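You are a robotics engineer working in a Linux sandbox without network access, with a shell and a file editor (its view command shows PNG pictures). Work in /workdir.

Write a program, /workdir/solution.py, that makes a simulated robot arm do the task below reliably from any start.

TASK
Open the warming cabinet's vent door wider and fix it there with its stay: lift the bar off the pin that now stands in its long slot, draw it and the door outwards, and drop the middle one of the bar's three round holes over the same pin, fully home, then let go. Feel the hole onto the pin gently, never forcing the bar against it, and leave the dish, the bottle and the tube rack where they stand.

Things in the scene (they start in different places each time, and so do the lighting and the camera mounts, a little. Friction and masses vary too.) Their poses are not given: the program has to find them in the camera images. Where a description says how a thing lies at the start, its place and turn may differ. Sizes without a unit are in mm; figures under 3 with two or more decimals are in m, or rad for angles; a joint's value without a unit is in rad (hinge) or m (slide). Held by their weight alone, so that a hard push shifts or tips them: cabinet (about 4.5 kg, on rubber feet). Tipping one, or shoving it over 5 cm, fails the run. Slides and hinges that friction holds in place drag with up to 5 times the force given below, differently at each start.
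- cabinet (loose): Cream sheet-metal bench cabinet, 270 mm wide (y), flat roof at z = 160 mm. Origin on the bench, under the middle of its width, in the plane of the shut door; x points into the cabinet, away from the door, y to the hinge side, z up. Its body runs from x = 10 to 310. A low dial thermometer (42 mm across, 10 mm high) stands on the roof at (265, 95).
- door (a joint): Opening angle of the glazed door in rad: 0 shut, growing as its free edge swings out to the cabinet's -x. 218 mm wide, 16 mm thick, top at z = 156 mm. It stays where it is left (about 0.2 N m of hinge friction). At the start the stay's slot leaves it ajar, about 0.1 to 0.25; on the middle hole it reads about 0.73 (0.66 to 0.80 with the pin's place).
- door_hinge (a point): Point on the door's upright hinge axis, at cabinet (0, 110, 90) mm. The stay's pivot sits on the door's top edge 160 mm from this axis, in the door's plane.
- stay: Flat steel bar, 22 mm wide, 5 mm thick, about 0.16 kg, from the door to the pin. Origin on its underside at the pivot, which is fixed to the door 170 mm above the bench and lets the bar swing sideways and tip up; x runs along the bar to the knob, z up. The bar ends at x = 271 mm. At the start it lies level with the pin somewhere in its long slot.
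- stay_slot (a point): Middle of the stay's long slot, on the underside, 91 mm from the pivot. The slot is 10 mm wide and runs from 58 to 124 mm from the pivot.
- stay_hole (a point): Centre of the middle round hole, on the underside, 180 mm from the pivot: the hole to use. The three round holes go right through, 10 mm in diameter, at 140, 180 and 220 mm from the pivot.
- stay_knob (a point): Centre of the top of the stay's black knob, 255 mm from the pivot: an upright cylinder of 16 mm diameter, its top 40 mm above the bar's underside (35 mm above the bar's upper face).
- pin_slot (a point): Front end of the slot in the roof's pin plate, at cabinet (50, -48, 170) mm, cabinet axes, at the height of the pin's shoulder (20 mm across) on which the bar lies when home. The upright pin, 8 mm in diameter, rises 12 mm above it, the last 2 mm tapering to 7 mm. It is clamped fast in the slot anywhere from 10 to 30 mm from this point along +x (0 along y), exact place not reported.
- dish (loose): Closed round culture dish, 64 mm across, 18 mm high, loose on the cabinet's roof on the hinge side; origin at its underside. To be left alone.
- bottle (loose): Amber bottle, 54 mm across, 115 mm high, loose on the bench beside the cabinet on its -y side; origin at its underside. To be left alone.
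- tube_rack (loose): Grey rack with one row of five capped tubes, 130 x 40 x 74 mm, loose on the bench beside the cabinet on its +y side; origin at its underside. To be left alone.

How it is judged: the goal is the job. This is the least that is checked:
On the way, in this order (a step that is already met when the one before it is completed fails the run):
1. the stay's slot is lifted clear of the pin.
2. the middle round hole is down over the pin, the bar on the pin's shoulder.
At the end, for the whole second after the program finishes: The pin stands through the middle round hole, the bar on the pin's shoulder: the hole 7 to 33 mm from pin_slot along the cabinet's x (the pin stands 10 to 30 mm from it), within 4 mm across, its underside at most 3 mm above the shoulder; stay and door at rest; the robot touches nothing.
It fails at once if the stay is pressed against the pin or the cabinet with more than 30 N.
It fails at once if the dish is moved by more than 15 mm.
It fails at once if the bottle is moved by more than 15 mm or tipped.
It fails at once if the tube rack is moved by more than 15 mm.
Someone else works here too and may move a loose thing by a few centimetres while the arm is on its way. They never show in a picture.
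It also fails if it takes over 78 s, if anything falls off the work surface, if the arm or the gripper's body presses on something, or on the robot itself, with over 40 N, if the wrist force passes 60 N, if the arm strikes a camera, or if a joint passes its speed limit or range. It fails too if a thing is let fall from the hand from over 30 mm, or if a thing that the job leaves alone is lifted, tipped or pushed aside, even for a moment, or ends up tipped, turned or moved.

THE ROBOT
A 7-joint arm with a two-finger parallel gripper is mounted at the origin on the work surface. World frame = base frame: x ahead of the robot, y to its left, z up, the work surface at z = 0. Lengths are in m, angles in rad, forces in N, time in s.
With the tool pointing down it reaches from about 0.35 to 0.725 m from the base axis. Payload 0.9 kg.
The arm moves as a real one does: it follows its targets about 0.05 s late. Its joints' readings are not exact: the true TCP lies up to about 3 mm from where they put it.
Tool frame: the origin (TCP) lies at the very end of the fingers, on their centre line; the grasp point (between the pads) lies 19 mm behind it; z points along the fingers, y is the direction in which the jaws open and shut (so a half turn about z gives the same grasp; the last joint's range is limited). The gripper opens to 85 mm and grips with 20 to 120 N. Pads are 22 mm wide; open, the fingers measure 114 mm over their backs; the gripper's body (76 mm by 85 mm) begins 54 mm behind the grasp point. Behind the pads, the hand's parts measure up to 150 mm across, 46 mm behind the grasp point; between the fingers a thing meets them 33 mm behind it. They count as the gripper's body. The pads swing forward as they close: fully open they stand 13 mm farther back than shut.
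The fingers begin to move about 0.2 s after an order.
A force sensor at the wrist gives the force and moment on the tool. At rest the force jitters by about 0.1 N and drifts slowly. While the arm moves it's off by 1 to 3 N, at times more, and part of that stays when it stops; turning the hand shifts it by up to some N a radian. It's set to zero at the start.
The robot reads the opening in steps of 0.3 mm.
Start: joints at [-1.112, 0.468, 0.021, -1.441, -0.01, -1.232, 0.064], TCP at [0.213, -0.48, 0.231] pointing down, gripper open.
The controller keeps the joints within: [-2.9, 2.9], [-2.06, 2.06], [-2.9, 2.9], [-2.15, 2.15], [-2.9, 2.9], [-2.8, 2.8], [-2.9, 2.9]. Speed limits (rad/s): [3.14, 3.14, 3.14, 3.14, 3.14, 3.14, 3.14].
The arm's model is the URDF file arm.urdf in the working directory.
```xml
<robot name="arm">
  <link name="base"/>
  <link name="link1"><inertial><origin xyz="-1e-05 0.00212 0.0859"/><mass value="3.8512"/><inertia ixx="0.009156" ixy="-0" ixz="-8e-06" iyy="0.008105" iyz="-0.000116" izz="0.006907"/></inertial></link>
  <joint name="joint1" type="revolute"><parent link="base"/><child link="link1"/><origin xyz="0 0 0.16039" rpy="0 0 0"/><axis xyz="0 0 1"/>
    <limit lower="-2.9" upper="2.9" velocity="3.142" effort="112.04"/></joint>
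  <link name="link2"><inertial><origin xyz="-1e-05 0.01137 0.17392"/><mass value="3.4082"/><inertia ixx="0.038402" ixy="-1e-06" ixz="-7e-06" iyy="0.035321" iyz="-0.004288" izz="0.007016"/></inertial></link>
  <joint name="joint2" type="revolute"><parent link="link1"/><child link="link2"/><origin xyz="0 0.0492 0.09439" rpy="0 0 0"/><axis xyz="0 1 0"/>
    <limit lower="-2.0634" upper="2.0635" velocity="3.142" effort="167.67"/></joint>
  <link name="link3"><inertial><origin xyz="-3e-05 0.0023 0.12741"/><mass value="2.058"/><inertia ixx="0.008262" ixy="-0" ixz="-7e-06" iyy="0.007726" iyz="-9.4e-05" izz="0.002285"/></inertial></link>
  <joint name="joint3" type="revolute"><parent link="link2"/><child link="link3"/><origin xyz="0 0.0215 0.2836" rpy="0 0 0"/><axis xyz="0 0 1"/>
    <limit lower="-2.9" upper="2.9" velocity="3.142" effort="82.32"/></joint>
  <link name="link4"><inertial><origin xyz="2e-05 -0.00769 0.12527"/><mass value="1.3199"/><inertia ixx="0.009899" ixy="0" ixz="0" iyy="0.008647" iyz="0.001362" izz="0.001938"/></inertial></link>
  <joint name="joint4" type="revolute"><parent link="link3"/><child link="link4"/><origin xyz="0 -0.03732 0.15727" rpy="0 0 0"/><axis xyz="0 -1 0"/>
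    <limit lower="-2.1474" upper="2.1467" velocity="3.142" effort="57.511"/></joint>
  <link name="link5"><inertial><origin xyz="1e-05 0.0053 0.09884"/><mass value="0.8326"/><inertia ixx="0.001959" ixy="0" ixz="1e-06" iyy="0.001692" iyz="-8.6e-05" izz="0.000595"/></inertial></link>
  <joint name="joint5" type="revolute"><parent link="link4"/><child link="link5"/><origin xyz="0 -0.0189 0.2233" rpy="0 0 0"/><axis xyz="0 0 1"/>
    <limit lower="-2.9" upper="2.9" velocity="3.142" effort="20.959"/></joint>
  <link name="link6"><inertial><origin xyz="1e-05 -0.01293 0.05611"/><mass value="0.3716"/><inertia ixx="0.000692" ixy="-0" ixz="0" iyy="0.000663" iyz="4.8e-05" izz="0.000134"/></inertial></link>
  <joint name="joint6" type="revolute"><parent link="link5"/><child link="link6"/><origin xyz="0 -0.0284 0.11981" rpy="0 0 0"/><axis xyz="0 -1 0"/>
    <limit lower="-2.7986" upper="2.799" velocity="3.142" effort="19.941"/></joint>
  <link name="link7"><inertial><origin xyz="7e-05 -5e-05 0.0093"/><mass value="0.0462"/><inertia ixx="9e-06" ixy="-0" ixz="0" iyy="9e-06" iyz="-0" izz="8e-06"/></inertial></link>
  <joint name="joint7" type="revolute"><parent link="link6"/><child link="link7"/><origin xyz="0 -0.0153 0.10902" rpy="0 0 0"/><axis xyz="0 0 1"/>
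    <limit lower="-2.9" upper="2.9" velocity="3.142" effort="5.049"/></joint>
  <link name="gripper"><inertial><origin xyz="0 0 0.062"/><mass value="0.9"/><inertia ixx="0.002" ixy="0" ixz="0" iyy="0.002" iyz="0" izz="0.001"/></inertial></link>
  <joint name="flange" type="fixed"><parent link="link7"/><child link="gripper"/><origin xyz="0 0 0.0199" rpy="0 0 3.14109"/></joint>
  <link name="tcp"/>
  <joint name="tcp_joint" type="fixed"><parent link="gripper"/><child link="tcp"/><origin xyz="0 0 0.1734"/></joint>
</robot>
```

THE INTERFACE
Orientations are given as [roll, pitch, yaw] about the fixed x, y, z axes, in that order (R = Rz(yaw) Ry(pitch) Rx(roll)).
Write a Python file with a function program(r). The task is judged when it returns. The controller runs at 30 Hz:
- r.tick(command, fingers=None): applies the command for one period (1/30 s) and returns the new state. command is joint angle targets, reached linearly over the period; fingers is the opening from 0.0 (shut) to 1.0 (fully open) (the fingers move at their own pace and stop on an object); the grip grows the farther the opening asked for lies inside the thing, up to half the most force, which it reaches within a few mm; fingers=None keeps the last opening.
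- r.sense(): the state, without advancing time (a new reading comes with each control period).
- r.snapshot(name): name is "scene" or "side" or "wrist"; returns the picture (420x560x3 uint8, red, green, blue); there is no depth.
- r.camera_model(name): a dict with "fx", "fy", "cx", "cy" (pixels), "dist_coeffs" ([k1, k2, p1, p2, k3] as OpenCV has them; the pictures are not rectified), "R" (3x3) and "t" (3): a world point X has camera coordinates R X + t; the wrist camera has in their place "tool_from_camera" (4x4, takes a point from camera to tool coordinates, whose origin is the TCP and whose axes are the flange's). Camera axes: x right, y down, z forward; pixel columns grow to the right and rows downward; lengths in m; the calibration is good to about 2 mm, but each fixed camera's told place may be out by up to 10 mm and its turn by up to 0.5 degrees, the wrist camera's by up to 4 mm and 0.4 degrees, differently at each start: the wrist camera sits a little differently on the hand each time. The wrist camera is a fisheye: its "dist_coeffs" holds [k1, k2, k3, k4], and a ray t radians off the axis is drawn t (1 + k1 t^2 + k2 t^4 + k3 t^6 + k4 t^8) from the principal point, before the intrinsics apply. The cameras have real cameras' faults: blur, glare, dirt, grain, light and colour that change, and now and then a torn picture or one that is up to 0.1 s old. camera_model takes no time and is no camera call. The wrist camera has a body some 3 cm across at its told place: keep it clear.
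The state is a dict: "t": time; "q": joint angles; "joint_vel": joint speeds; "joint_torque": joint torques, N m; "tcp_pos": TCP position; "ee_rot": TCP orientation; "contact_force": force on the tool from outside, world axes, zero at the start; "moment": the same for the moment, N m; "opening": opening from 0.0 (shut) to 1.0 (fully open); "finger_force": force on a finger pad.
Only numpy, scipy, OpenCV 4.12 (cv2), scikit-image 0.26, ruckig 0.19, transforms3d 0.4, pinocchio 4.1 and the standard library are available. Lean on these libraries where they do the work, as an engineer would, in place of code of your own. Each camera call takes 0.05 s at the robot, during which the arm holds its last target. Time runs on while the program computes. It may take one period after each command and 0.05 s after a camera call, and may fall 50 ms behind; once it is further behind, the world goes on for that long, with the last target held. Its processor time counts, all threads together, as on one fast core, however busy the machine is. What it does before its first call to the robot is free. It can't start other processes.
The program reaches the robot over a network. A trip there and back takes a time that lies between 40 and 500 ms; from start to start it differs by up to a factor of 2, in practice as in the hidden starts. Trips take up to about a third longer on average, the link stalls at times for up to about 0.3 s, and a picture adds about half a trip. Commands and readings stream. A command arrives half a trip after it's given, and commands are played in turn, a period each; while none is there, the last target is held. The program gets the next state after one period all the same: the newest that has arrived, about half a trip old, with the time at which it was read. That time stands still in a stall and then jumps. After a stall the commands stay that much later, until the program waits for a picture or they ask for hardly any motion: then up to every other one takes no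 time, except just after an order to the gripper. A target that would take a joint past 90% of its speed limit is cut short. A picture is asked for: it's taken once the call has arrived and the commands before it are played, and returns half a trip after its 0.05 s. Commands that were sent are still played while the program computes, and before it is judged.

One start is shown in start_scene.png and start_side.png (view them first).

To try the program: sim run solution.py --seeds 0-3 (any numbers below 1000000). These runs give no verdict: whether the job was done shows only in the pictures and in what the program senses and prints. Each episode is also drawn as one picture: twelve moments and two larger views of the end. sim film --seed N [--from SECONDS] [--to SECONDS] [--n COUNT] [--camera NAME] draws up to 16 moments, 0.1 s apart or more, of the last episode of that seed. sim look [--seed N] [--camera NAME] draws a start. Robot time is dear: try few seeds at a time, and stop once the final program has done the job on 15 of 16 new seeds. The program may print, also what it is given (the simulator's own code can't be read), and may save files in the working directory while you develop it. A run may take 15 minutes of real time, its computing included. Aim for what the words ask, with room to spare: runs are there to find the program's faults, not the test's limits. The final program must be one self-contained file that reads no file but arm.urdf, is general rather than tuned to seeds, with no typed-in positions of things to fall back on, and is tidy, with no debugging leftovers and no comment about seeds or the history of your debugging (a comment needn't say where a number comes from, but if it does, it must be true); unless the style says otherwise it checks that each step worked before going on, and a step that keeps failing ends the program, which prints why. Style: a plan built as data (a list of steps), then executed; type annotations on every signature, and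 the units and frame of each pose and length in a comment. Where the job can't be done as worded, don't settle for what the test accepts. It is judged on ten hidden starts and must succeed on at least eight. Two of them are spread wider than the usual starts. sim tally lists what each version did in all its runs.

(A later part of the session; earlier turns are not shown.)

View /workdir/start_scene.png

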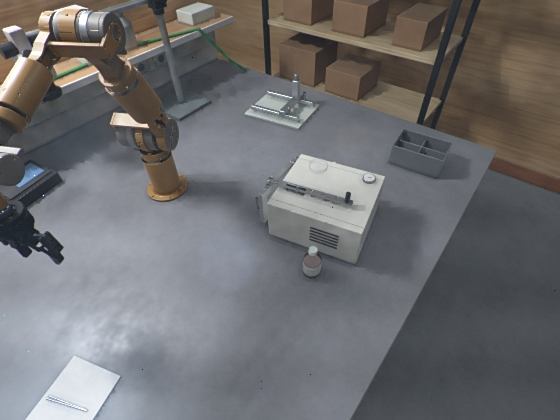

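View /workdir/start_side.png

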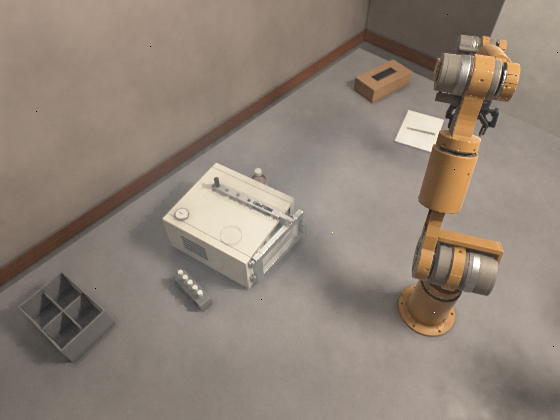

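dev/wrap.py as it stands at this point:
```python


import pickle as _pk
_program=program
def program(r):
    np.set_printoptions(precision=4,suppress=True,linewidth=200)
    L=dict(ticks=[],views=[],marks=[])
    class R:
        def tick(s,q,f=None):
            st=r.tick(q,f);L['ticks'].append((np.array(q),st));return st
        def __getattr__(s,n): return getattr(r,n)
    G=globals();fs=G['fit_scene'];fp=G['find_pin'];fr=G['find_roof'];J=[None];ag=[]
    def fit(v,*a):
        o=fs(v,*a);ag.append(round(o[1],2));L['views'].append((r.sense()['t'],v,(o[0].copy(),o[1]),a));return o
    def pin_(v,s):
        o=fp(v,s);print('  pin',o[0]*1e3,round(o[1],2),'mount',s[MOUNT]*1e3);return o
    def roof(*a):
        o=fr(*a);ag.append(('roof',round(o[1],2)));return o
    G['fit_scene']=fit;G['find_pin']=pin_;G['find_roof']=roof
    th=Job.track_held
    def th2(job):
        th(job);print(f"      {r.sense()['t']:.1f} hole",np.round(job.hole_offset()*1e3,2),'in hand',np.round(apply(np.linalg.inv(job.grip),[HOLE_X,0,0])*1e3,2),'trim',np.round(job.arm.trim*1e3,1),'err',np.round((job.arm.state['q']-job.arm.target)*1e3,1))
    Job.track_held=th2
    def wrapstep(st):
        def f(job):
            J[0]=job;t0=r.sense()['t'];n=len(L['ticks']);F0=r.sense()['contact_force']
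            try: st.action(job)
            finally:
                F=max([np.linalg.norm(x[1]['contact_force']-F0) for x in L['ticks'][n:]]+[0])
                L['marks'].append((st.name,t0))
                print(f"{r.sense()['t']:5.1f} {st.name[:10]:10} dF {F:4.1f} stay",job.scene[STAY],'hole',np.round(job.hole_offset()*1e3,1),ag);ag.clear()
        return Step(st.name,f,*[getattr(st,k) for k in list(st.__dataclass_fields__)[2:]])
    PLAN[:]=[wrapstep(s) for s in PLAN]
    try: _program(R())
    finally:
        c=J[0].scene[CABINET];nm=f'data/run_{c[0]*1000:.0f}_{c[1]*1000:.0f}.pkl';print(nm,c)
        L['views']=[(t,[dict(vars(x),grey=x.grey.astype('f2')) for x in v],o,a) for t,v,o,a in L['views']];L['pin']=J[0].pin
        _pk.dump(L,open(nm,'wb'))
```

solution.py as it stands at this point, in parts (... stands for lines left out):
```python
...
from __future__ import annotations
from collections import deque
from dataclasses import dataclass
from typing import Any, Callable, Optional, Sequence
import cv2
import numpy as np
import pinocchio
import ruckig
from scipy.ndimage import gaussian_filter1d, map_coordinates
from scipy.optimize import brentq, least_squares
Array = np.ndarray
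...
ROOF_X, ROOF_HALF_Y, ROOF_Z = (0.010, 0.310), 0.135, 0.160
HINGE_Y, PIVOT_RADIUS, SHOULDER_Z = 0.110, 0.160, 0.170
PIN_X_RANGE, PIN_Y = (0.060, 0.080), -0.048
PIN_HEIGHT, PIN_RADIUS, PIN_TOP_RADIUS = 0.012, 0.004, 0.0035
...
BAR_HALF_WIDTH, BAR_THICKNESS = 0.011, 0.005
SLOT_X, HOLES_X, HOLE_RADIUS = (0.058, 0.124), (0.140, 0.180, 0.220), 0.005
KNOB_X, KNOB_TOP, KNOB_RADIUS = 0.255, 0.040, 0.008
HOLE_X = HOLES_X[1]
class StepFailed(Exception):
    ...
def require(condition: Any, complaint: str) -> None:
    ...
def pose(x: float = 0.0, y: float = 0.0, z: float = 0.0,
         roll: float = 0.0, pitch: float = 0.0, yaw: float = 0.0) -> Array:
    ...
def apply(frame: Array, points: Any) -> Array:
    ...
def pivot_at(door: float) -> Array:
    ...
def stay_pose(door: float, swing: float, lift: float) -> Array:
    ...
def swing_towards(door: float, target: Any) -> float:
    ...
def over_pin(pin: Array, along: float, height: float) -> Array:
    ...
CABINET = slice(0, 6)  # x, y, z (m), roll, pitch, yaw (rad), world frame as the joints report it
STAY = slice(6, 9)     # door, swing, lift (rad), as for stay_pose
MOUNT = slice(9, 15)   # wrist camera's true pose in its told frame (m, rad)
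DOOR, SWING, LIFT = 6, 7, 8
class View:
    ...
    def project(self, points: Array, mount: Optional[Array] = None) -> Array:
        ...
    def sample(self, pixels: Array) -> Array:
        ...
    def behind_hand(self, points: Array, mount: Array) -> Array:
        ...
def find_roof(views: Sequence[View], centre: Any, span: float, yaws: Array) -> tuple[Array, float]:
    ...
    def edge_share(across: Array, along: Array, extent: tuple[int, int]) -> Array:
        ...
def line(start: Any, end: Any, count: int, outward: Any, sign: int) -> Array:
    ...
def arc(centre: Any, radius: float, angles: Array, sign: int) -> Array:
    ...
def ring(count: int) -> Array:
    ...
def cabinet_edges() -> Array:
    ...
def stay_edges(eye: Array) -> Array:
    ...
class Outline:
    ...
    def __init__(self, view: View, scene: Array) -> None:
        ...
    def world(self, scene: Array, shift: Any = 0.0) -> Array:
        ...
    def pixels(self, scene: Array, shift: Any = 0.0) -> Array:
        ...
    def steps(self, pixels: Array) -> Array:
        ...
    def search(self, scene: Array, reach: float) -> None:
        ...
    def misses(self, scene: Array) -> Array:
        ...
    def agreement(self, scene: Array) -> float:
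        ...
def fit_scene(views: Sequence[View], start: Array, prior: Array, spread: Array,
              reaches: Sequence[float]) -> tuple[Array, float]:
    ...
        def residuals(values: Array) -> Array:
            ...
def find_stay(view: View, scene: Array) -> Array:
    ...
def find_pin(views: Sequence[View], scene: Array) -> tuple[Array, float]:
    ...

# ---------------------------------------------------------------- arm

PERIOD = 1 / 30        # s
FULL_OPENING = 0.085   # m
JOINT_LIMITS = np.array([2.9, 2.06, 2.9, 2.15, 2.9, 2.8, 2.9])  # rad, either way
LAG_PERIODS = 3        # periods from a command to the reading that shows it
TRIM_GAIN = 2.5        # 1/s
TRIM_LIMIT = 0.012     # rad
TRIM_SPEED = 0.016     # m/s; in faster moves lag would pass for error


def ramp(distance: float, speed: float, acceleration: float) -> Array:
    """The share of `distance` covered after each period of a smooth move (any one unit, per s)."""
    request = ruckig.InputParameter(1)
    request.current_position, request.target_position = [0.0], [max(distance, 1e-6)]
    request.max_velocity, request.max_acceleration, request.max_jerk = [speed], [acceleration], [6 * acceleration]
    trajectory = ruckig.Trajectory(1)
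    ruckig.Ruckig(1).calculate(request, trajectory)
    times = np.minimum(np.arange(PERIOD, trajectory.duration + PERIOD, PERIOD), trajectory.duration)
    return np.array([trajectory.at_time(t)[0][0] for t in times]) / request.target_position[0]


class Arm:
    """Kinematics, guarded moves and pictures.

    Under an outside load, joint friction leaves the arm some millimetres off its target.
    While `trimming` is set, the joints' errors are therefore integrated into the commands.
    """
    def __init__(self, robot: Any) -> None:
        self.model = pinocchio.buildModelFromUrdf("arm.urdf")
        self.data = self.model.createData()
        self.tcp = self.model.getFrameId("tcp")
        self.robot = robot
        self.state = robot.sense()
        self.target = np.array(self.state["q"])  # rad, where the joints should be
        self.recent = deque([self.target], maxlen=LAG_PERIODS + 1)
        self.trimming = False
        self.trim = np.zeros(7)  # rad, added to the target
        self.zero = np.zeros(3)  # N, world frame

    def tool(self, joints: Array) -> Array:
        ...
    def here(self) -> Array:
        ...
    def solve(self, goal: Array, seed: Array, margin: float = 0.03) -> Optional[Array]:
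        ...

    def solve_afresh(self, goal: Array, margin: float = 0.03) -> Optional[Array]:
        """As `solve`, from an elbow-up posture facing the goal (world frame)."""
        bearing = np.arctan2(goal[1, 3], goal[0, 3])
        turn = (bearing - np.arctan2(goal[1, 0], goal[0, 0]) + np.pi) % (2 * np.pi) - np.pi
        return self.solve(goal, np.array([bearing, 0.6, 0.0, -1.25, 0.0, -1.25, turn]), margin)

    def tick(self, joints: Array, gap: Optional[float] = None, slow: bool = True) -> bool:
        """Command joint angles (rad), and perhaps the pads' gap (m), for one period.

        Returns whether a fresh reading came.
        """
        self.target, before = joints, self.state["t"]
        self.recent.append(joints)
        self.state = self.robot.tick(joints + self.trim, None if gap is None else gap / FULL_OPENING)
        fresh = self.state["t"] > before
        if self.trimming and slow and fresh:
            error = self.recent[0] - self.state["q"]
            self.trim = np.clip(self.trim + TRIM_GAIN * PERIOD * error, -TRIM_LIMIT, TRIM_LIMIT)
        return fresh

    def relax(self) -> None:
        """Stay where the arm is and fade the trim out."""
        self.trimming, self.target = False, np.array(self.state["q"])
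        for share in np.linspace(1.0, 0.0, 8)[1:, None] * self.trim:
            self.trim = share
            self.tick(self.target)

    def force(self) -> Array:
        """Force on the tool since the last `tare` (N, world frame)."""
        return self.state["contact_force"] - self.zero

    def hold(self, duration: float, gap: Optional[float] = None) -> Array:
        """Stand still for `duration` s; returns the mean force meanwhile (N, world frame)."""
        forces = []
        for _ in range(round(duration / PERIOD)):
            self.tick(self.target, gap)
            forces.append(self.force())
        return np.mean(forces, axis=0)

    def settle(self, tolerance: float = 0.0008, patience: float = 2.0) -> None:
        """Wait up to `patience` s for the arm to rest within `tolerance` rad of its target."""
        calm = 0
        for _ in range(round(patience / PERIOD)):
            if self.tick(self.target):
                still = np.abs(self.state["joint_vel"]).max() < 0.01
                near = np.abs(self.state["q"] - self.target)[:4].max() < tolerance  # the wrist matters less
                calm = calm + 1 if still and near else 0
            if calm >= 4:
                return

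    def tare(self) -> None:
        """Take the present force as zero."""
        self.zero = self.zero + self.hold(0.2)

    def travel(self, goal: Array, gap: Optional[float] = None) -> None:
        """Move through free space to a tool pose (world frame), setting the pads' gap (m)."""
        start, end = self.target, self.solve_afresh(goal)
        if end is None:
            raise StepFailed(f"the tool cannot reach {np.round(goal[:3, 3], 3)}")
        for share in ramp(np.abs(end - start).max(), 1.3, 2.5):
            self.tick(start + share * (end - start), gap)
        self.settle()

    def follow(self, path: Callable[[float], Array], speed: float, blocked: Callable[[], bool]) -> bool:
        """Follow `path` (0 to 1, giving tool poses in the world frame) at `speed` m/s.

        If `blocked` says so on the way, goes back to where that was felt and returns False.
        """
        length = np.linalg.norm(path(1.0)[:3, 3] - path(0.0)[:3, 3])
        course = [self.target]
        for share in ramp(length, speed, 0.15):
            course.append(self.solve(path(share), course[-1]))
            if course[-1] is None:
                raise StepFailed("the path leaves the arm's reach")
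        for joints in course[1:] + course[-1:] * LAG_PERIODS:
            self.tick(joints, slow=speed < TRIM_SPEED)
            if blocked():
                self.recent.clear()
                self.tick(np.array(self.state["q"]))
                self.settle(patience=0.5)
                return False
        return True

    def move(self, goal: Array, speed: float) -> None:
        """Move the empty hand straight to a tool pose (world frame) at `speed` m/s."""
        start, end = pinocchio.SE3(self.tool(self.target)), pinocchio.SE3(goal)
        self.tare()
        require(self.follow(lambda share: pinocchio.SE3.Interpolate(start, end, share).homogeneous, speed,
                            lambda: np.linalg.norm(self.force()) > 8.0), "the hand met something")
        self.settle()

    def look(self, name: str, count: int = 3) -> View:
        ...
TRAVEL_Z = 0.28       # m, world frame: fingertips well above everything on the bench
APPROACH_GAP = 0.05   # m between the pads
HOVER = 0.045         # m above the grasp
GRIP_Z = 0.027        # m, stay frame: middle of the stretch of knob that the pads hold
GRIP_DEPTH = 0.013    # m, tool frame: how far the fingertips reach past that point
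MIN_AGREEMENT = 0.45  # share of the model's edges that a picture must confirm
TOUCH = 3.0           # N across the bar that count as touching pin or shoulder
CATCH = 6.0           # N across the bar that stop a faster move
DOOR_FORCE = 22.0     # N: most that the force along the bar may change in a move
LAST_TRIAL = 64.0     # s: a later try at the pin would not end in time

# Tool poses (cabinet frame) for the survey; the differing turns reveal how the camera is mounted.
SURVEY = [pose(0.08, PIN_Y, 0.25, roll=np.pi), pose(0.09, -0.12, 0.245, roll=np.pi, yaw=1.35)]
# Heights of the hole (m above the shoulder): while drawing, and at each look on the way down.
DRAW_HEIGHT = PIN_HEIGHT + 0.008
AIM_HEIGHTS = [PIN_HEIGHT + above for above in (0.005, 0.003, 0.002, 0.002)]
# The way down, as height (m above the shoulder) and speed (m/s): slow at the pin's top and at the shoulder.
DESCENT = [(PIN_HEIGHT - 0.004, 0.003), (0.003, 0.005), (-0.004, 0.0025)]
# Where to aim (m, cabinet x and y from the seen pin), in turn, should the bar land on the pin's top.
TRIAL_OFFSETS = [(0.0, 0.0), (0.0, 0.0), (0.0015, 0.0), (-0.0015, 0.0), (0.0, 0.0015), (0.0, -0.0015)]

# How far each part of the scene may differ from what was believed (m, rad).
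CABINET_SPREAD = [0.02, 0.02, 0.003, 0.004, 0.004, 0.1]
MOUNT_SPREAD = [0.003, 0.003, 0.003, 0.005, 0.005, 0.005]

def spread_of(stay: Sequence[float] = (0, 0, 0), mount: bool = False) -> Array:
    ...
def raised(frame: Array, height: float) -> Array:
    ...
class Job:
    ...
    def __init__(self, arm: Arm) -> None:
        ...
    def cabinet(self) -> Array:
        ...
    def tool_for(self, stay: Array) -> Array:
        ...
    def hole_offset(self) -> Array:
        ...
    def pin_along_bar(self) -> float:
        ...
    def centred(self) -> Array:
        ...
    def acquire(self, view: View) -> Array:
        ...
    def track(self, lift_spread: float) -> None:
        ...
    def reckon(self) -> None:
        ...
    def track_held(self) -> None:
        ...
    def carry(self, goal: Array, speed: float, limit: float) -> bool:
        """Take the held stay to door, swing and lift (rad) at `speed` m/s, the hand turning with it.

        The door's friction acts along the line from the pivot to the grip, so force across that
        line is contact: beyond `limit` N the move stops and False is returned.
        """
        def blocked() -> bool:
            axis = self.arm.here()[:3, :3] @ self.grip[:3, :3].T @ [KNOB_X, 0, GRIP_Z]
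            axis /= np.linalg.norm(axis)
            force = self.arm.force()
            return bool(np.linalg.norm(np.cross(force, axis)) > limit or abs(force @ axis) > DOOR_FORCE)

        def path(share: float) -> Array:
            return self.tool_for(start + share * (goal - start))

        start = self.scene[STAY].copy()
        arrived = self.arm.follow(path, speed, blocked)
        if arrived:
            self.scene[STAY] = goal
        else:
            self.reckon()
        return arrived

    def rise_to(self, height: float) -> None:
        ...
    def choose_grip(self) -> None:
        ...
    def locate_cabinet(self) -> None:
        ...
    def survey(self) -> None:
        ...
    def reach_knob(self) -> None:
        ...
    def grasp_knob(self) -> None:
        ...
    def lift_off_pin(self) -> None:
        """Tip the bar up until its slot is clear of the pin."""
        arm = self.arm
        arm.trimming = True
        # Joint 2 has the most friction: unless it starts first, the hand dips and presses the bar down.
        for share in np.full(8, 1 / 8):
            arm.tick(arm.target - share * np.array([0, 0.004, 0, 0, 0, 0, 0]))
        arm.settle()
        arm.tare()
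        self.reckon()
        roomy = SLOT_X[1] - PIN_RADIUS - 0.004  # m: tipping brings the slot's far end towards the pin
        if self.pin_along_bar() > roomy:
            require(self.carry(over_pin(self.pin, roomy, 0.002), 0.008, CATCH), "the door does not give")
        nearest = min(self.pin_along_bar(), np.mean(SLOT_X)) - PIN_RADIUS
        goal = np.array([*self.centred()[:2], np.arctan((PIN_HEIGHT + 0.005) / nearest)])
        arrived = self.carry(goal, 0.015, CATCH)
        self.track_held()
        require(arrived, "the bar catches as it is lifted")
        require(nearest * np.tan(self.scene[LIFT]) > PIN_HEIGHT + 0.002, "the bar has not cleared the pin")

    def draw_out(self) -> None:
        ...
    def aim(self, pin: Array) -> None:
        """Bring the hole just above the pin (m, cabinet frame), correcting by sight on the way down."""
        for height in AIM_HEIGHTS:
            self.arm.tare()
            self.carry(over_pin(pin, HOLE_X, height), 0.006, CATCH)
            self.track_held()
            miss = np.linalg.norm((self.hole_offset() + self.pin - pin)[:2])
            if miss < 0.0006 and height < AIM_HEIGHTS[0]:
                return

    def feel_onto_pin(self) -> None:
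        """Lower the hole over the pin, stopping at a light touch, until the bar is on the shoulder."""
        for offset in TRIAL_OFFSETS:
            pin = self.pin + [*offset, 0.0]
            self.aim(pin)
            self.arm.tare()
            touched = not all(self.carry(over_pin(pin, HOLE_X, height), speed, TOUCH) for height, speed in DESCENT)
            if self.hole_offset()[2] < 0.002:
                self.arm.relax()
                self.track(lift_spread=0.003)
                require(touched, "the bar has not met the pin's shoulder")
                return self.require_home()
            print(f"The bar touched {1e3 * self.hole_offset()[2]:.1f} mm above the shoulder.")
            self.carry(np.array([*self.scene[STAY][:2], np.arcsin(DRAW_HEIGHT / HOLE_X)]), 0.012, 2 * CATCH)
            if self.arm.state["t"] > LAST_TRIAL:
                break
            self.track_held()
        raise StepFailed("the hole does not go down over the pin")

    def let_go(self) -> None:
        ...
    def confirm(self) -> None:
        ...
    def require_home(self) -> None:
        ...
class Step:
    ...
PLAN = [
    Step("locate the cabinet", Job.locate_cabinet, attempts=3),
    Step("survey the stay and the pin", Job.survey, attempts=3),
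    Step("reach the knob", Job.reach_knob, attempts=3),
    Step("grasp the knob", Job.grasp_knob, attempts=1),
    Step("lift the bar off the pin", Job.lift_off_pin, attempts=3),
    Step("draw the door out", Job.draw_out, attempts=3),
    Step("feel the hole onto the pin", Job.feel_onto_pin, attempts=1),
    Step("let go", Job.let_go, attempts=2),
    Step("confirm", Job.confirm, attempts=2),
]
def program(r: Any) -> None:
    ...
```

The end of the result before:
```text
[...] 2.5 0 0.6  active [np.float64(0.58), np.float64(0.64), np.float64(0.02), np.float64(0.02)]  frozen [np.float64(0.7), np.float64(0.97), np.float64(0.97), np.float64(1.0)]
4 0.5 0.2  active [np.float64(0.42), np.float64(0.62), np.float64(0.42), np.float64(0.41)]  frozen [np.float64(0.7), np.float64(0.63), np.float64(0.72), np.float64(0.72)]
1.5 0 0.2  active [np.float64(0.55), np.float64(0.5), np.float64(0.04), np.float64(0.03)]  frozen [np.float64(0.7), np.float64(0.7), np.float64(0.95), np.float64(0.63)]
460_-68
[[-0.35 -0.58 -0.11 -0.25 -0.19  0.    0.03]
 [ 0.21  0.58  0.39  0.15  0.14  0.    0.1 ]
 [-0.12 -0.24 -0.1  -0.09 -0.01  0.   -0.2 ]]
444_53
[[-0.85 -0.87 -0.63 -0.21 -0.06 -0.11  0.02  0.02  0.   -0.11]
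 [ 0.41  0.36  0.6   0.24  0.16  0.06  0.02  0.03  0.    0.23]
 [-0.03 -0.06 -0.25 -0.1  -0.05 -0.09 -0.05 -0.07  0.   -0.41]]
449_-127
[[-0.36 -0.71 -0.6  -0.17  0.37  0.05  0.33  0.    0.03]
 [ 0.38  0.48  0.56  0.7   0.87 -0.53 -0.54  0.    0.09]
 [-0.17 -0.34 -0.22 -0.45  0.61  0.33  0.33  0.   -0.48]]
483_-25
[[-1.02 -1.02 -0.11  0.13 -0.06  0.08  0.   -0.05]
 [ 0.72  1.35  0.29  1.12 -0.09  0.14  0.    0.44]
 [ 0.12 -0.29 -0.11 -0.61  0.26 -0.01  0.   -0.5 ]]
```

```bash
cd /workdir; cat > dev/ed.py <<'E'
s=open('/workdir/solution.py').read()
def rep(a,b):
    global s
    assert s.count(a)==1,a
    s=s.replace(a,b)
def between(a,b,new):
    global s
    i=s.index(a);j=s.index(b,i) if b else len(s)
    s=s[:i]+new+s[j:]
def save(): open('/workdir/solution.py','w').write(s)
E
python3 - <<'E'
exec(open('dev/ed.py').read())
between("TRIM_GAIN =","\n\n\ndef ramp",'''TRIM_GAIN = 2.5        # 1/s
TRIM_SLACK = 0.0003    # rad of error left alone, lest a resting joint hunt
TRIM_LIMIT = 0.012     # rad
TRIM_LOAD = 2.3        # N from which the trim fades in
TRIM_SPEED = 0.016     # m/s; in faster moves lag would pass for error''')
rep('''    While `trimming` is set, the joints' errors are therefore integrated into the commands.
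''','''    In slow, loaded moves the joints' errors are therefore integrated into a trim on the commands.
''')
rep('''        self.trimming = False
        self.trim = np.zeros(7)  # rad, added to the target
        self.zero = np.zeros(3)  # N, world frame
''','''        self.trim = np.zeros(7)      # rad, added to the target
        self.zero = np.zeros(3)      # N, world frame: the reading at the last tare
        self.unloaded = np.zeros(3)  # N, world frame: the reading at the last tare with an empty hand
''')
between("    def tick(self","    def force(self",'''    def tick(self, joints: Array, gap: Optional[float] = None) -> bool:
        """Command joint angles (rad), and perhaps the pads' gap (m), for one period.

        Returns whether a fresh reading came.
        """
        self.target, before = joints, self.state["t"]
        self.recent.append(joints)
        self.state = self.robot.tick(joints + self.trim, None if gap is None else gap / FULL_OPENING)
        return self.state["t"] > before

    def update_trim(self) -> None:
        """Integrate the joints' errors for one period if the tool is loaded; else let the trim fade."""
        error = self.recent[0] - self.state["q"]
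        error -= np.clip(error, -TRIM_SLACK, TRIM_SLACK)
        loaded = np.clip(np.linalg.norm(self.state["contact_force"] - self.unloaded) - TRIM_LOAD, 0.0, 1.0)
        rate = loaded * TRIM_GAIN * error - (1 - loaded) * self.trim
        self.trim = np.clip(self.trim + PERIOD * rate, -TRIM_LIMIT, TRIM_LIMIT)

    def relax(self) -> None:
        """Stay where the arm is and fade the trim out."""
        self.target = np.array(self.state["q"])
        for trim in np.linspace(self.trim, np.zeros(7), 8):
            self.trim = trim
            self.tick(self.target)

''')
between("    def settle(self","    def travel(self",'''    def settle(self) -> None:
        """Wait, for up to 1.5 s, until fresh readings show the arm at rest."""
        readings: deque[Array] = deque(maxlen=6)
        for _ in range(round(1.5 / PERIOD)):
            if self.tick(self.target):
                readings.append(np.array(self.state["q"]))
            if len(readings) == readings.maxlen and np.ptp(readings, axis=0).max() < 0.0003:
                return

    def tare(self) -> None:
        """Take the present force as zero."""
        self.zero = self.zero + self.hold(0.2)
        if self.state["finger_force"] < 1.0:
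            self.unloaded = self.zero

''')
between("        for joints in course[1:] + course","    def move(self",'''        for joints in course[1:] + course[-1:] * LAG_PERIODS:
            if self.tick(joints) and speed < TRIM_SPEED:
                self.update_trim()
            if blocked():
                self.tick(np.array(self.state["q"]))
                self.settle()
                return False
        return True

''')
rep('''        start = self.scene[STAY].copy()
        arrived''','''        start = self.scene[STAY].copy()
        self.arm.rebase(path(0.0))
        arrived''')
rep('''    def relax(self''','''    def rebase(self, tool: Array) -> None:
        """Make a nearby tool pose (world frame) the target without a jump in the commands."""
        joints = self.solve(tool, self.target)
        require(joints is not None, "the hand is at the end of the arm's reach")
        self.trim, self.target = np.clip(self.trim + self.target - joints, -TRIM_LIMIT, TRIM_LIMIT), joints
        self.recent.extend([joints] * self.recent.maxlen)

    def relax(self''')
rep("        arm.trimming = True\n","")
rep('''        for share in np.full(8, 1 / 8):
            arm.tick(arm.target - share * np.array([0, 0.004, 0, 0, 0, 0, 0]))
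''','''        for joints in np.linspace(arm.target, arm.target - [0, 0.005, 0, 0, 0, 0, 0], 12):
            arm.tick(joints)
''')
between("DRAW_HEIGHT =","# Where to aim",'''DRAW_HEIGHT = PIN_HEIGHT + 0.012
AIM_HEIGHTS = [PIN_HEIGHT + 0.005, PIN_HEIGHT + 0.003]
# The way down, as height (m above the shoulder) and speed (m/s): slow at the pin's top and at the shoulder.
DESCENT = [(PIN_HEIGHT + 0.0015, 0.003), (PIN_HEIGHT - 0.004, 0.0025), (0.0025, 0.005), (-0.004, 0.002)]
''')
rep('''            miss = np.linalg.norm((self.hole_offset() + self.pin - pin)[:2])
            if miss < 0.0006 and height < AIM_HEIGHTS[0]:''','''            if np.linalg.norm((self.hole_offset() + self.pin - pin)[:2]) < 0.0008:''')
rep("self.carry(over_pin(pin, HOLE_X, height), 0.006, CATCH)","self.carry(over_pin(pin, HOLE_X, height), 0.005, CATCH)")
rep('''np.arcsin(DRAW_HEIGHT / HOLE_X)]), 0.012, 2 * CATCH)
            if self.arm.state["t"] > LAST_TRIAL:
                break
            self.track_held()
''','''np.arcsin(AIM_HEIGHTS[0] / HOLE_X)]), 0.012, 2 * CATCH)
            if self.arm.state["t"] > LAST_TRIAL:
                break
''')
rep("LAST_TRIAL = 64.0","LAST_TRIAL = 58.0")
save()
w=open('dev/wrap.py').read()
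w=w.replace("    def wrapstep","""    ca=Job.carry
    def ca2(job,goal,speed,limit):
        n=len(L['ticks']);o=ca(job,goal,speed,limit)
        if limit==TOUCH:
            sv=job.scene[STAY].copy();st=job.arm.state;H=[];F=[]
            if goal[2]<.06 and goal[2]>0.03:
                for _,s in L['ticks'][n:][::8]:
                    job.arm.state=s;job.reckon();H.append(job.hole_offset()*1e3)
                job.arm.state=st;job.scene[STAY]=sv;H=np.array(H);H=H[H[:,2]<13]
                print('      entry max miss',np.round(np.abs(H[:,:2]).max(0),2) if len(H) else None)
            if not o:print('      touch at',np.round(job.hole_offset()*1e3,1),'peak Fz',round(max(s['contact_force'][2]-job.arm.zero[2] for _,s in L['ticks'][n:]),1))
        return o
    Job.carry=ca2
    def wrapstep""")
w=w.replace(",ag);ag.clear()",",min([a for a in ag[2*(len(ag)>9):] if not isinstance(a,tuple)]+[1]),[a[1] for a in ag if isinstance(a,tuple)]);ag.clear()")
open('dev/wrap.py','w').write(w)
E
cat solution.py dev/wrap.py > dev/logged.py; sim run dev/logged.py --seeds 1-2; sim run dev/logged.py --seeds 4-7
```

```text
seed 1: ran (45.98 s, 1.04 s of it while the program computed)
  peaks (forces smoothed over 0.04 s; joint_speed as a share of its limit): {'wrist_N': 6.58, 'joint_speed': 0.42}
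  printed:
      2.2 locate the dF  2.0 stay [0. 0. 0.] hole [180. -50.   0.] 1 [0.91]
      pin [ 67.8 -48.  182. ] 0.61 mount [ 3.2727 -2.8863  0.5458  2.4546 -1.0055  2.8667]
     11.1 survey the dF 10.8 stay [0.1305 0.0192 0.    ] hole [91.3  2.8  0. ] 0.77 [0.83, 0.91, 0.82, 0.92, 0.89]
     14.8 reach the  dF  1.2 stay [0.1265 0.0192 0.    ] hole [92.   2.7  0. ] 0.84 [0.89, 0.72]
          18.5 hole [91.89  0.78 -0.11] in hand [ 72.54 -32.48  -4.04] trim [0. 0. 0. 0. 0. 0. 0.] err [ 0.3  0.1  0.2  0.  -0.   0.3  0. ]
     18.5 grasp the  dF  1.7 stay [ 0.1273  0.0083 -0.0006] hole [91.9  0.8 -0.1] 0.89 []
          24.1 hole [88.61  0.75 36.21] in hand [ 72.16 -32.44  -3.85] trim [ 0.1  0.1  0.  -1.1  0.3 -0.8 -0.1] err [ 0.2 -0.8  0.2 -0.3  0.2  0.8 -0. ]
     24.1 lift the b dF  6.8 stay [0.1247 0.0086 0.2025] hole [88.6  0.7 36.2] 0.91 []
          28.4 hole [-0.75 -1.18 23.94] in hand [ 72.52 -32.59  -4.14] trim [-0.2  0.9  0.  -0.8 -0.1 -1.5  0.1] err [-5.3  0.2  0.2  0.5  3.2  1.   0.2]
     28.4 draw the d dF  1.6 stay [ 0.7308 -0.2264  0.1334] hole [-0.8 -1.2 23.9] 0.76 []
          31.6 hole [-0.54  0.58 16.48] in hand [ 72.71 -32.63  -4.27] trim [ 0.7  0.9  0.   0.8  0.  -0.6 -0.4] err [ 0.7  1.3 -0.2  0.5  0.2 -1.4 -0.3]
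          entry max miss [0.16 0.08]
          touch at [ 0.3 -0.2  0.3] peak Fz 3.0
     41.5 feel the h dF 12.3 stay [ 0.7369 -0.2217  0.0031] hole [ 0.3 -0.1  0.6] 0.75 []
     44.1 let go     dF  5.8 stay [ 0.7369 -0.2217  0.0031] hole [ 0.3 -0.1  0.6] 1 []
     44.6 confirm    dF  0.0 stay [ 0.7328 -0.2185  0.0001] hole [0.9 0.1 0. ] 0.9 []
    Done: the door stands at 0.73 rad on the middle hole.
    data/run_444_53.pkl [ 0.4443  0.0533 -0.0008  0.0047 -0.0052  0.269 ]
seed 2: ran (46.63 s, 1.04 s of it while the program computed)
  peaks (forces smoothed over 0.04 s; joint_speed as a share of its limit): {'wrist_N': 4.74, 'joint_speed': 0.4}
  printed:
      2.2 locate the dF  2.0 stay [0. 0. 0.] hole [180. -50.   0.] 1 [0.84]
      pin [ 74.2 -48.4 182. ] 0.59 mount [-0.0656 -4.0122 -1.3369  0.4221 -4.6498  0.2132]
     10.9 survey the dF  5.2 stay [ 0.1763 -0.0185  0.    ] hole [77.7 -2.4  0. ] 0.76 [0.86, 0.93, 0.88, 0.94, 0.88]
     15.3 reach the  dF  1.3 stay [ 0.1708 -0.0176  0.    ] hole [78.6 -2.4  0. ] 0.79 [0.88, 0.75]
          19.1 hole [78.56 -1.04 -0.23] in hand [ 72.19 -32.49  -3.7 ] trim [0. 0. 0. 0. 0. 0. 0.] err [-0.1  0.1  0.2 -0.1 -0.4 -0.1  0. ]
     19.1 grasp the  dF  3.0 stay [ 0.1711 -0.0099 -0.0013] hole [78.6 -1.  -0.2] 0.8 []
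          24.5 hole [75.72 -0.78 34.72] in hand [ 71.75 -32.47  -3.28] trim [-0.   0.1  0.   0.3  0.  -0.3 -0. ] err [ 0.  -0.3 -0.2  0.2  0.  -0.3 -0. ]
     24.5 lift the b dF  5.1 stay [ 0.1677 -0.0081  0.1941] hole [75.7 -0.8 34.7] 0.8 []
          28.7 hole [-0.26  0.46 23.95] in hand [ 71.73 -32.4   -3.58] trim [ 0.1  0.4  0.   0.2  0.2  0.1 -0.1] err [ 0.2  0.3 -0.3  0.   0.1  0.1 -0. ]
     28.7 draw the d dF  1.4 stay [ 0.6847 -0.1917  0.1335] hole [-0.3  0.5 24. ] 0.66 []
          31.8 hole [-0.11  0.22 16.98] in hand [ 71.8  -32.39  -3.68] trim [-0.  0.  0.  0.  0. -0. -0.] err [-0.   0.2  0.2  0.2  0.   0.1 -0. ]
          entry max miss [0.14 0.09]
          touch at [-0.  -0.1  0.2] peak Fz 5.1
     42.2 feel the h dF  6.3 stay [ 0.6946 -0.1978  0.001 ] hole [-0.1  0.1  0.2] 0.65 []
     44.8 let go     dF  5.5 stay [ 0.6946 -0.1978  0.001 ] hole [-0.1  0.1  0.2] 1 []
     45.2 confirm    dF  0.0 stay [ 0.6946 -0.198  -0.0036] hole [-0.1  0.1 -0.6] 0.79 []
    Done: the door stands at 0.69 rad on the middle hole.
    data/run_450_-127.pkl [ 0.4495 -0.1273 -0.0003  0.0049 -0.0065 -0.2473]
seed 1 drawn, picture: /workdir/pics/film_18_1.png
seed 2 drawn, picture: /workdir/pics/film_18_2.png
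2 run
seed 4: ran (45.71 s, 1.07 s of it while the program computed)
  peaks (forces smoothed over 0.04 s; joint_speed as a share of its limit): {'wrist_N': 6.09, 'joint_speed': 0.42}
  printed:
      2.2 locate the dF  1.5 stay [0. 0. 0.] hole [180. -50.   0.] 1 [0.89]
      pin [ 66.8 -48.8 182. ] 0.63 mount [ 0.2125  0.4362 -2.2818  2.7548 -0.517   5.1294]
     11.2 survey the dF  9.2 stay [ 0.179  -0.0209  0.    ] hole [84.7 -2.4  0. ] 0.68 [0.83, 0.86, 0.82, 0.86, 0.81]
     15.4 reach the  dF  1.4 stay [ 0.1749 -0.0188  0.    ] hole [85.3 -2.1  0. ] 0.7 [0.81, 0.68]
          19.1 hole [85.45 -1.5  -0.02] in hand [ 72.09 -32.47  -3.9 ] trim [0. 0. 0. 0. 0. 0. 0.] err [-0.2  0.1  0.2 -0.1 -0.  -0.   0. ]
     19.1 grasp the  dF  2.7 stay [ 0.1742 -0.0151 -0.0001] hole [85.5 -1.5 -0. ] 0.72 []
          24.5 hole [82.47 -1.25 35.11] in hand [ 71.6  -32.35  -3.65] trim [ 0.2  0.2  0.  -0.9  0.2 -0.7 -0.1] err [ 0.2 -0.7  0.2 -0.1 -0.5  0.6  0.1]
     24.5 lift the b dF  7.7 stay [ 0.1712 -0.0136  0.1963] hole [82.5 -1.3 35.1] 0.83 []
          28.6 hole [ 0.89  0.02 24.47] in hand [ 71.56 -32.29  -4.28] trim [-0.1  0.8  0.  -0.8  0.6 -1.3 -0.1] err [-0.6  0.2 -0.3  0.1 -1.2  3.4 -0.1]
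     28.6 draw the d dF  2.3 stay [ 0.7265 -0.2215  0.1364] hole [ 0.9  0.  24.5] 0.71 []
          31.9 hole [ 0.07 -0.22 16.81] in hand [ 71.64 -32.23  -4.58] trim [-0.8  1.   0.   1.1  0.9 -0.6 -0.5] err [-1.   1.5 -0.3  1.3  1.1 -0.8 -0.5]
          entry max miss [0.33 0.11]
          touch at [-0.1 -0.   1. ] peak Fz 4.8
     41.3 feel the h dF  5.1 stay [ 0.7458 -0.2293  0.0068] hole [-0.1  0.4  1.2] 0.65 []
     43.9 let go     dF  6.7 stay [ 0.7458 -0.2293  0.0068] hole [-0.1  0.4  1.2] 1 []
     44.3 confirm    dF  0.0 stay [ 0.7482 -0.23    0.001 ] hole [-0.4  0.5  0.2] 0.72 []
    Done: the door stands at 0.75 rad on the middle hole.
    data/run_462_47.pkl [ 0.4624  0.0471 -0.0012  0.0033 -0.0074 -0.2516]
seed 5: ran (46.28 s, 1.02 s of it while the program computed)
  peaks (forces smoothed over 0.04 s; joint_speed as a share of its limit): {'wrist_N': 3.57, 'joint_speed': 0.42}
  printed:
      2.2 locate the dF  1.3 stay [0. 0. 0.] hole [180. -50.   0.] 1 [0.82]
      pin [ 67. -48. 182.] 0.64 mount [-0.4641  1.0931  0.2447 -0.4428 -3.2136  1.5079]
     11.2 survey the dF  6.1 stay [0.0895 0.0285 0.    ] hole [98.6  3.8  0. ] 0.83 [0.84, 0.93, 0.85, 0.94, 0.83]
     15.2 reach the  dF  1.2 stay [0.0816 0.0291 0.    ] hole [99.9  3.8  0. ] 0.8 [0.83, 0.68]
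          18.9 hole [100.2    1.37  -0.11] in hand [ 71.87 -32.35  -3.75] trim [0. 0. 0. 0. 0. 0. 0.] err [-0.3  0.1  0.  -0.  -0.   0.1  0. ]
     18.9 grasp the  dF  1.4 stay [ 0.0799  0.0159 -0.0006] hole [100.2   1.4  -0.1] 0.8 []
          24.6 hole [95.7   1.24 39.74] in hand [ 71.63 -32.1   -3.5 ] trim [-0.   0.1  0.   0.2  0.1 -0.2 -0.1] err [ 0.1 -0.2 -0.4  0.   0.2 -0.3 -0.1]
     24.6 lift the b dF  3.8 stay [0.0803 0.0155 0.2226] hole [95.7  1.2 39.7] 0.85 []
          29.1 hole [-0.44  1.18 24.06] in hand [ 71.78 -31.96  -4.05] trim [ 0.1  0.5  0.   0.3  0.3  0.1 -0.2] err [ 0.2  0.4  0.1  0.2  0.1  0.1 -0.2]
     29.1 draw the d dF  2.0 stay [ 0.7379 -0.2171  0.1341] hole [-0.4  1.2 24.1] 0.65 []
          32.2 hole [ 0.06  0.07 17.09] in hand [ 71.81 -32.03  -4.25] trim [-0.1  0.1  0.   0.1 -0.4  0.4  0. ] err [-0.2  0.2  0.2  0.2 -0.4  0.4  0. ]
          entry max miss [0.18 0.17]
          touch at [ 0.  -0.1  0.7] peak Fz 4.3
     42.0 feel the h dF  6.6 stay [ 0.7447 -0.2257  0.0043] hole [-0.   0.1  0.8] 0.64 []
     44.6 let go     dF  3.4 stay [ 0.7447 -0.2257  0.0043] hole [-0.   0.1  0.8] 1 []
     44.9 confirm    dF  0.0 stay [ 0.7456 -0.227  -0.001 ] hole [-0.2 -0.1 -0.2] 0.79 []
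    Done: the door stands at 0.75 rad on the middle hole.
    data/run_489_169.pkl [ 0.4891  0.1688 -0.0017  0.0076 -0.006  -0.1324]
seed 6: ran (45.18 s, 1.02 s of it while the program computed)
  peaks (forces smoothed over 0.04 s; joint_speed as a share of its limit): {'wrist_N': 4.65, 'joint_speed': 0.42}
  printed:
      2.2 locate the dF  1.4 stay [0. 0. 0.] hole [180. -50.   0.] 1 [0.93]
      pin [ 72.  -48.8 182. ] 0.6 mount [-1.0931 -1.4814  1.8339  2.9083  0.5714  2.1377]
     10.5 survey the dF  9.9 stay [ 0.2397 -0.0373  0.    ] hole [69.9 -3.3  0. ] 0.64 [0.86, 0.95, 0.86, 0.95, 0.89]
     14.8 reach the  dF  1.1 stay [ 0.2364 -0.0382  0.    ] hole [70.4 -3.6  0. ] 0.7 [0.89, 0.68]
          18.6 hole [70.4  -2.93 -0.21] in hand [ 72.06 -32.56  -3.77] trim [0. 0. 0. 0. 0. 0. 0.] err [-0.3  0.   0.2 -0.   0.  -0.1  0. ]
     18.6 grasp the  dF  2.9 stay [ 0.2365 -0.0344 -0.0012] hole [70.4 -2.9 -0.2] 0.71 []
          23.9 hole [67.77 -2.31 34.54] in hand [ 71.54 -32.65  -3.28] trim [ 0.1  0.6  0.   0.5  0.3 -0.6 -0.4] err [ 0.1  0.2 -0.2  0.4  0.3 -0.7 -0.3]
     23.9 lift the b dF  6.8 stay [ 0.2321 -0.0306  0.1931] hole [67.8 -2.3 34.5] 0.81 []
          27.5 hole [-0.39  0.31 24.  ] in hand [ 71.64 -32.75  -3.55] trim [ 0.1  0.5  0.   0.2  0.1  0.1 -0.2] err [ 0.1  0.3 -0.2  0.1  0.1  0.2 -0.1]
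     27.5 draw the d dF  1.5 stay [ 0.7001 -0.2039  0.1337] hole [-0.4  0.3 24. ] 0.69 []
          30.5 hole [ 0.14  0.43 17.13] in hand [ 71.7  -32.77  -3.78] trim [-0.   0.1  0.   0.4 -0.1  0.6 -0.2] err [-0.1  0.3  0.2  0.5 -0.1  0.6 -0.2]
          entry max miss [0.26 0.13]
          touch at [-0.1 -0.1  0.2] peak Fz 4.6
     40.7 feel the h dF  9.6 stay [ 0.711  -0.2093  0.0011] hole [-0.3  0.2  0.2] 0.61 []
     43.3 let go     dF  4.5 stay [ 0.711  -0.2093  0.0011] hole [-0.3  0.2  0.2] 1 []
     43.8 confirm    dF  0.0 stay [ 0.7106 -0.2058  0.0022] hole [-0.2  0.7  0.4] 0.74 []
    Done: the door stands at 0.71 rad on the middle hole.
    data/run_486_-14.pkl [ 0.4864 -0.0135  0.0009  0.0049 -0.0045 -0.0758]
seed 7: ran (45.91 s, 1.06 s of it while the program computed)
  peaks (forces smoothed over 0.04 s; joint_speed as a share of its limit): {'wrist_N': 3.98, 'joint_speed': 0.42}
  printed:
      2.2 locate the dF  1.3 stay [0. 0. 0.] hole [180. -50.   0.] 1 [0.9]
      pin [ 76.8 -48.6 182. ] 0.66 mount [ 2.0738 -0.9189  0.5812  4.5796 -3.95    4.4459]
     11.3 survey the dF  5.8 stay [0.1307 0.015  0.    ] hole [82.3  2.7  0. ] 0.73 [0.88, 0.95, 0.88, 0.96, 0.78]
     15.5 reach the  dF  1.2 stay [0.1282 0.0168 0.    ] hole [82.7  2.9  0. ] 0.72 [0.79, 0.65]
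          19.2 hole [83.14  0.11 -0.09] in hand [ 72.39 -32.3   -3.73] trim [0. 0. 0. 0. 0. 0. 0.] err [-0.2  0.1  0.2  0.  -0.   0.   0. ]
     19.2 grasp the  dF  2.1 stay [ 0.1257  0.0014 -0.0005] hole [83.1  0.1 -0.1] 0.69 []
          24.6 hole [79.03 -0.18 34.73] in hand [ 72.54 -32.44  -3.84] trim [-0.1  0.4  0.   0.3  0.4 -0.4 -0.4] err [ 0.   0.  -0.2  0.2  0.4 -0.5 -0.3]
     24.6 lift the b dF  4.9 stay [ 0.1303 -0.0007  0.1941] hole [79.  -0.2 34.7] 0.81 []
          28.5 hole [ 0.04  0.14 24.01] in hand [ 72.33 -32.46  -3.75] trim [ 0.   0.4  0.   0.2  0.1  0.1 -0.1] err [ 0.1  0.3 -0.2  0.1  0.   0.1 -0.1]
     28.5 draw the d dF  2.0 stay [ 0.6638 -0.1829  0.1338] hole [ 0.   0.1 24. ] 0.65 []
          31.6 hole [ 0.33  0.42 17.28] in hand [ 72.   -32.26  -4.08] trim [-0.3  0.2 -0.4  0.3 -0.3  0.3 -0.1] err [-0.4  0.4  0.5  0.5 -0.3  0.4 -0.2]
          entry max miss [0.36 0.31]
          touch at [-0.   0.1  0.7] peak Fz 4.7
     41.5 feel the h dF  8.2 stay [ 0.6764 -0.1875  0.0038] hole [-0.1  0.3  0.7] 0.67 []
     44.1 let go     dF  4.1 stay [ 0.6764 -0.1875  0.0038] hole [-0.1  0.3  0.7] 1 []
     44.5 confirm    dF  0.0 stay [ 0.6759 -0.1878 -0.0014] hole [-0.1  0.2 -0.2] 0.83 []
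    Done: the door stands at 0.68 rad on the middle hole.
    data/run_434_182.pkl [ 0.4338  0.1823  0.0002  0.0103 -0.0029 -0.1627]
seed 4 drawn, picture: /workdir/pics/film_22_4.png
seed 5 drawn, picture: /workdir/pics/film_22_5.png
seed 6 drawn, picture: /workdir/pics/film_22_6.png
seed 7 drawn, picture: /workdir/pics/film_22_7.png
4 run
```

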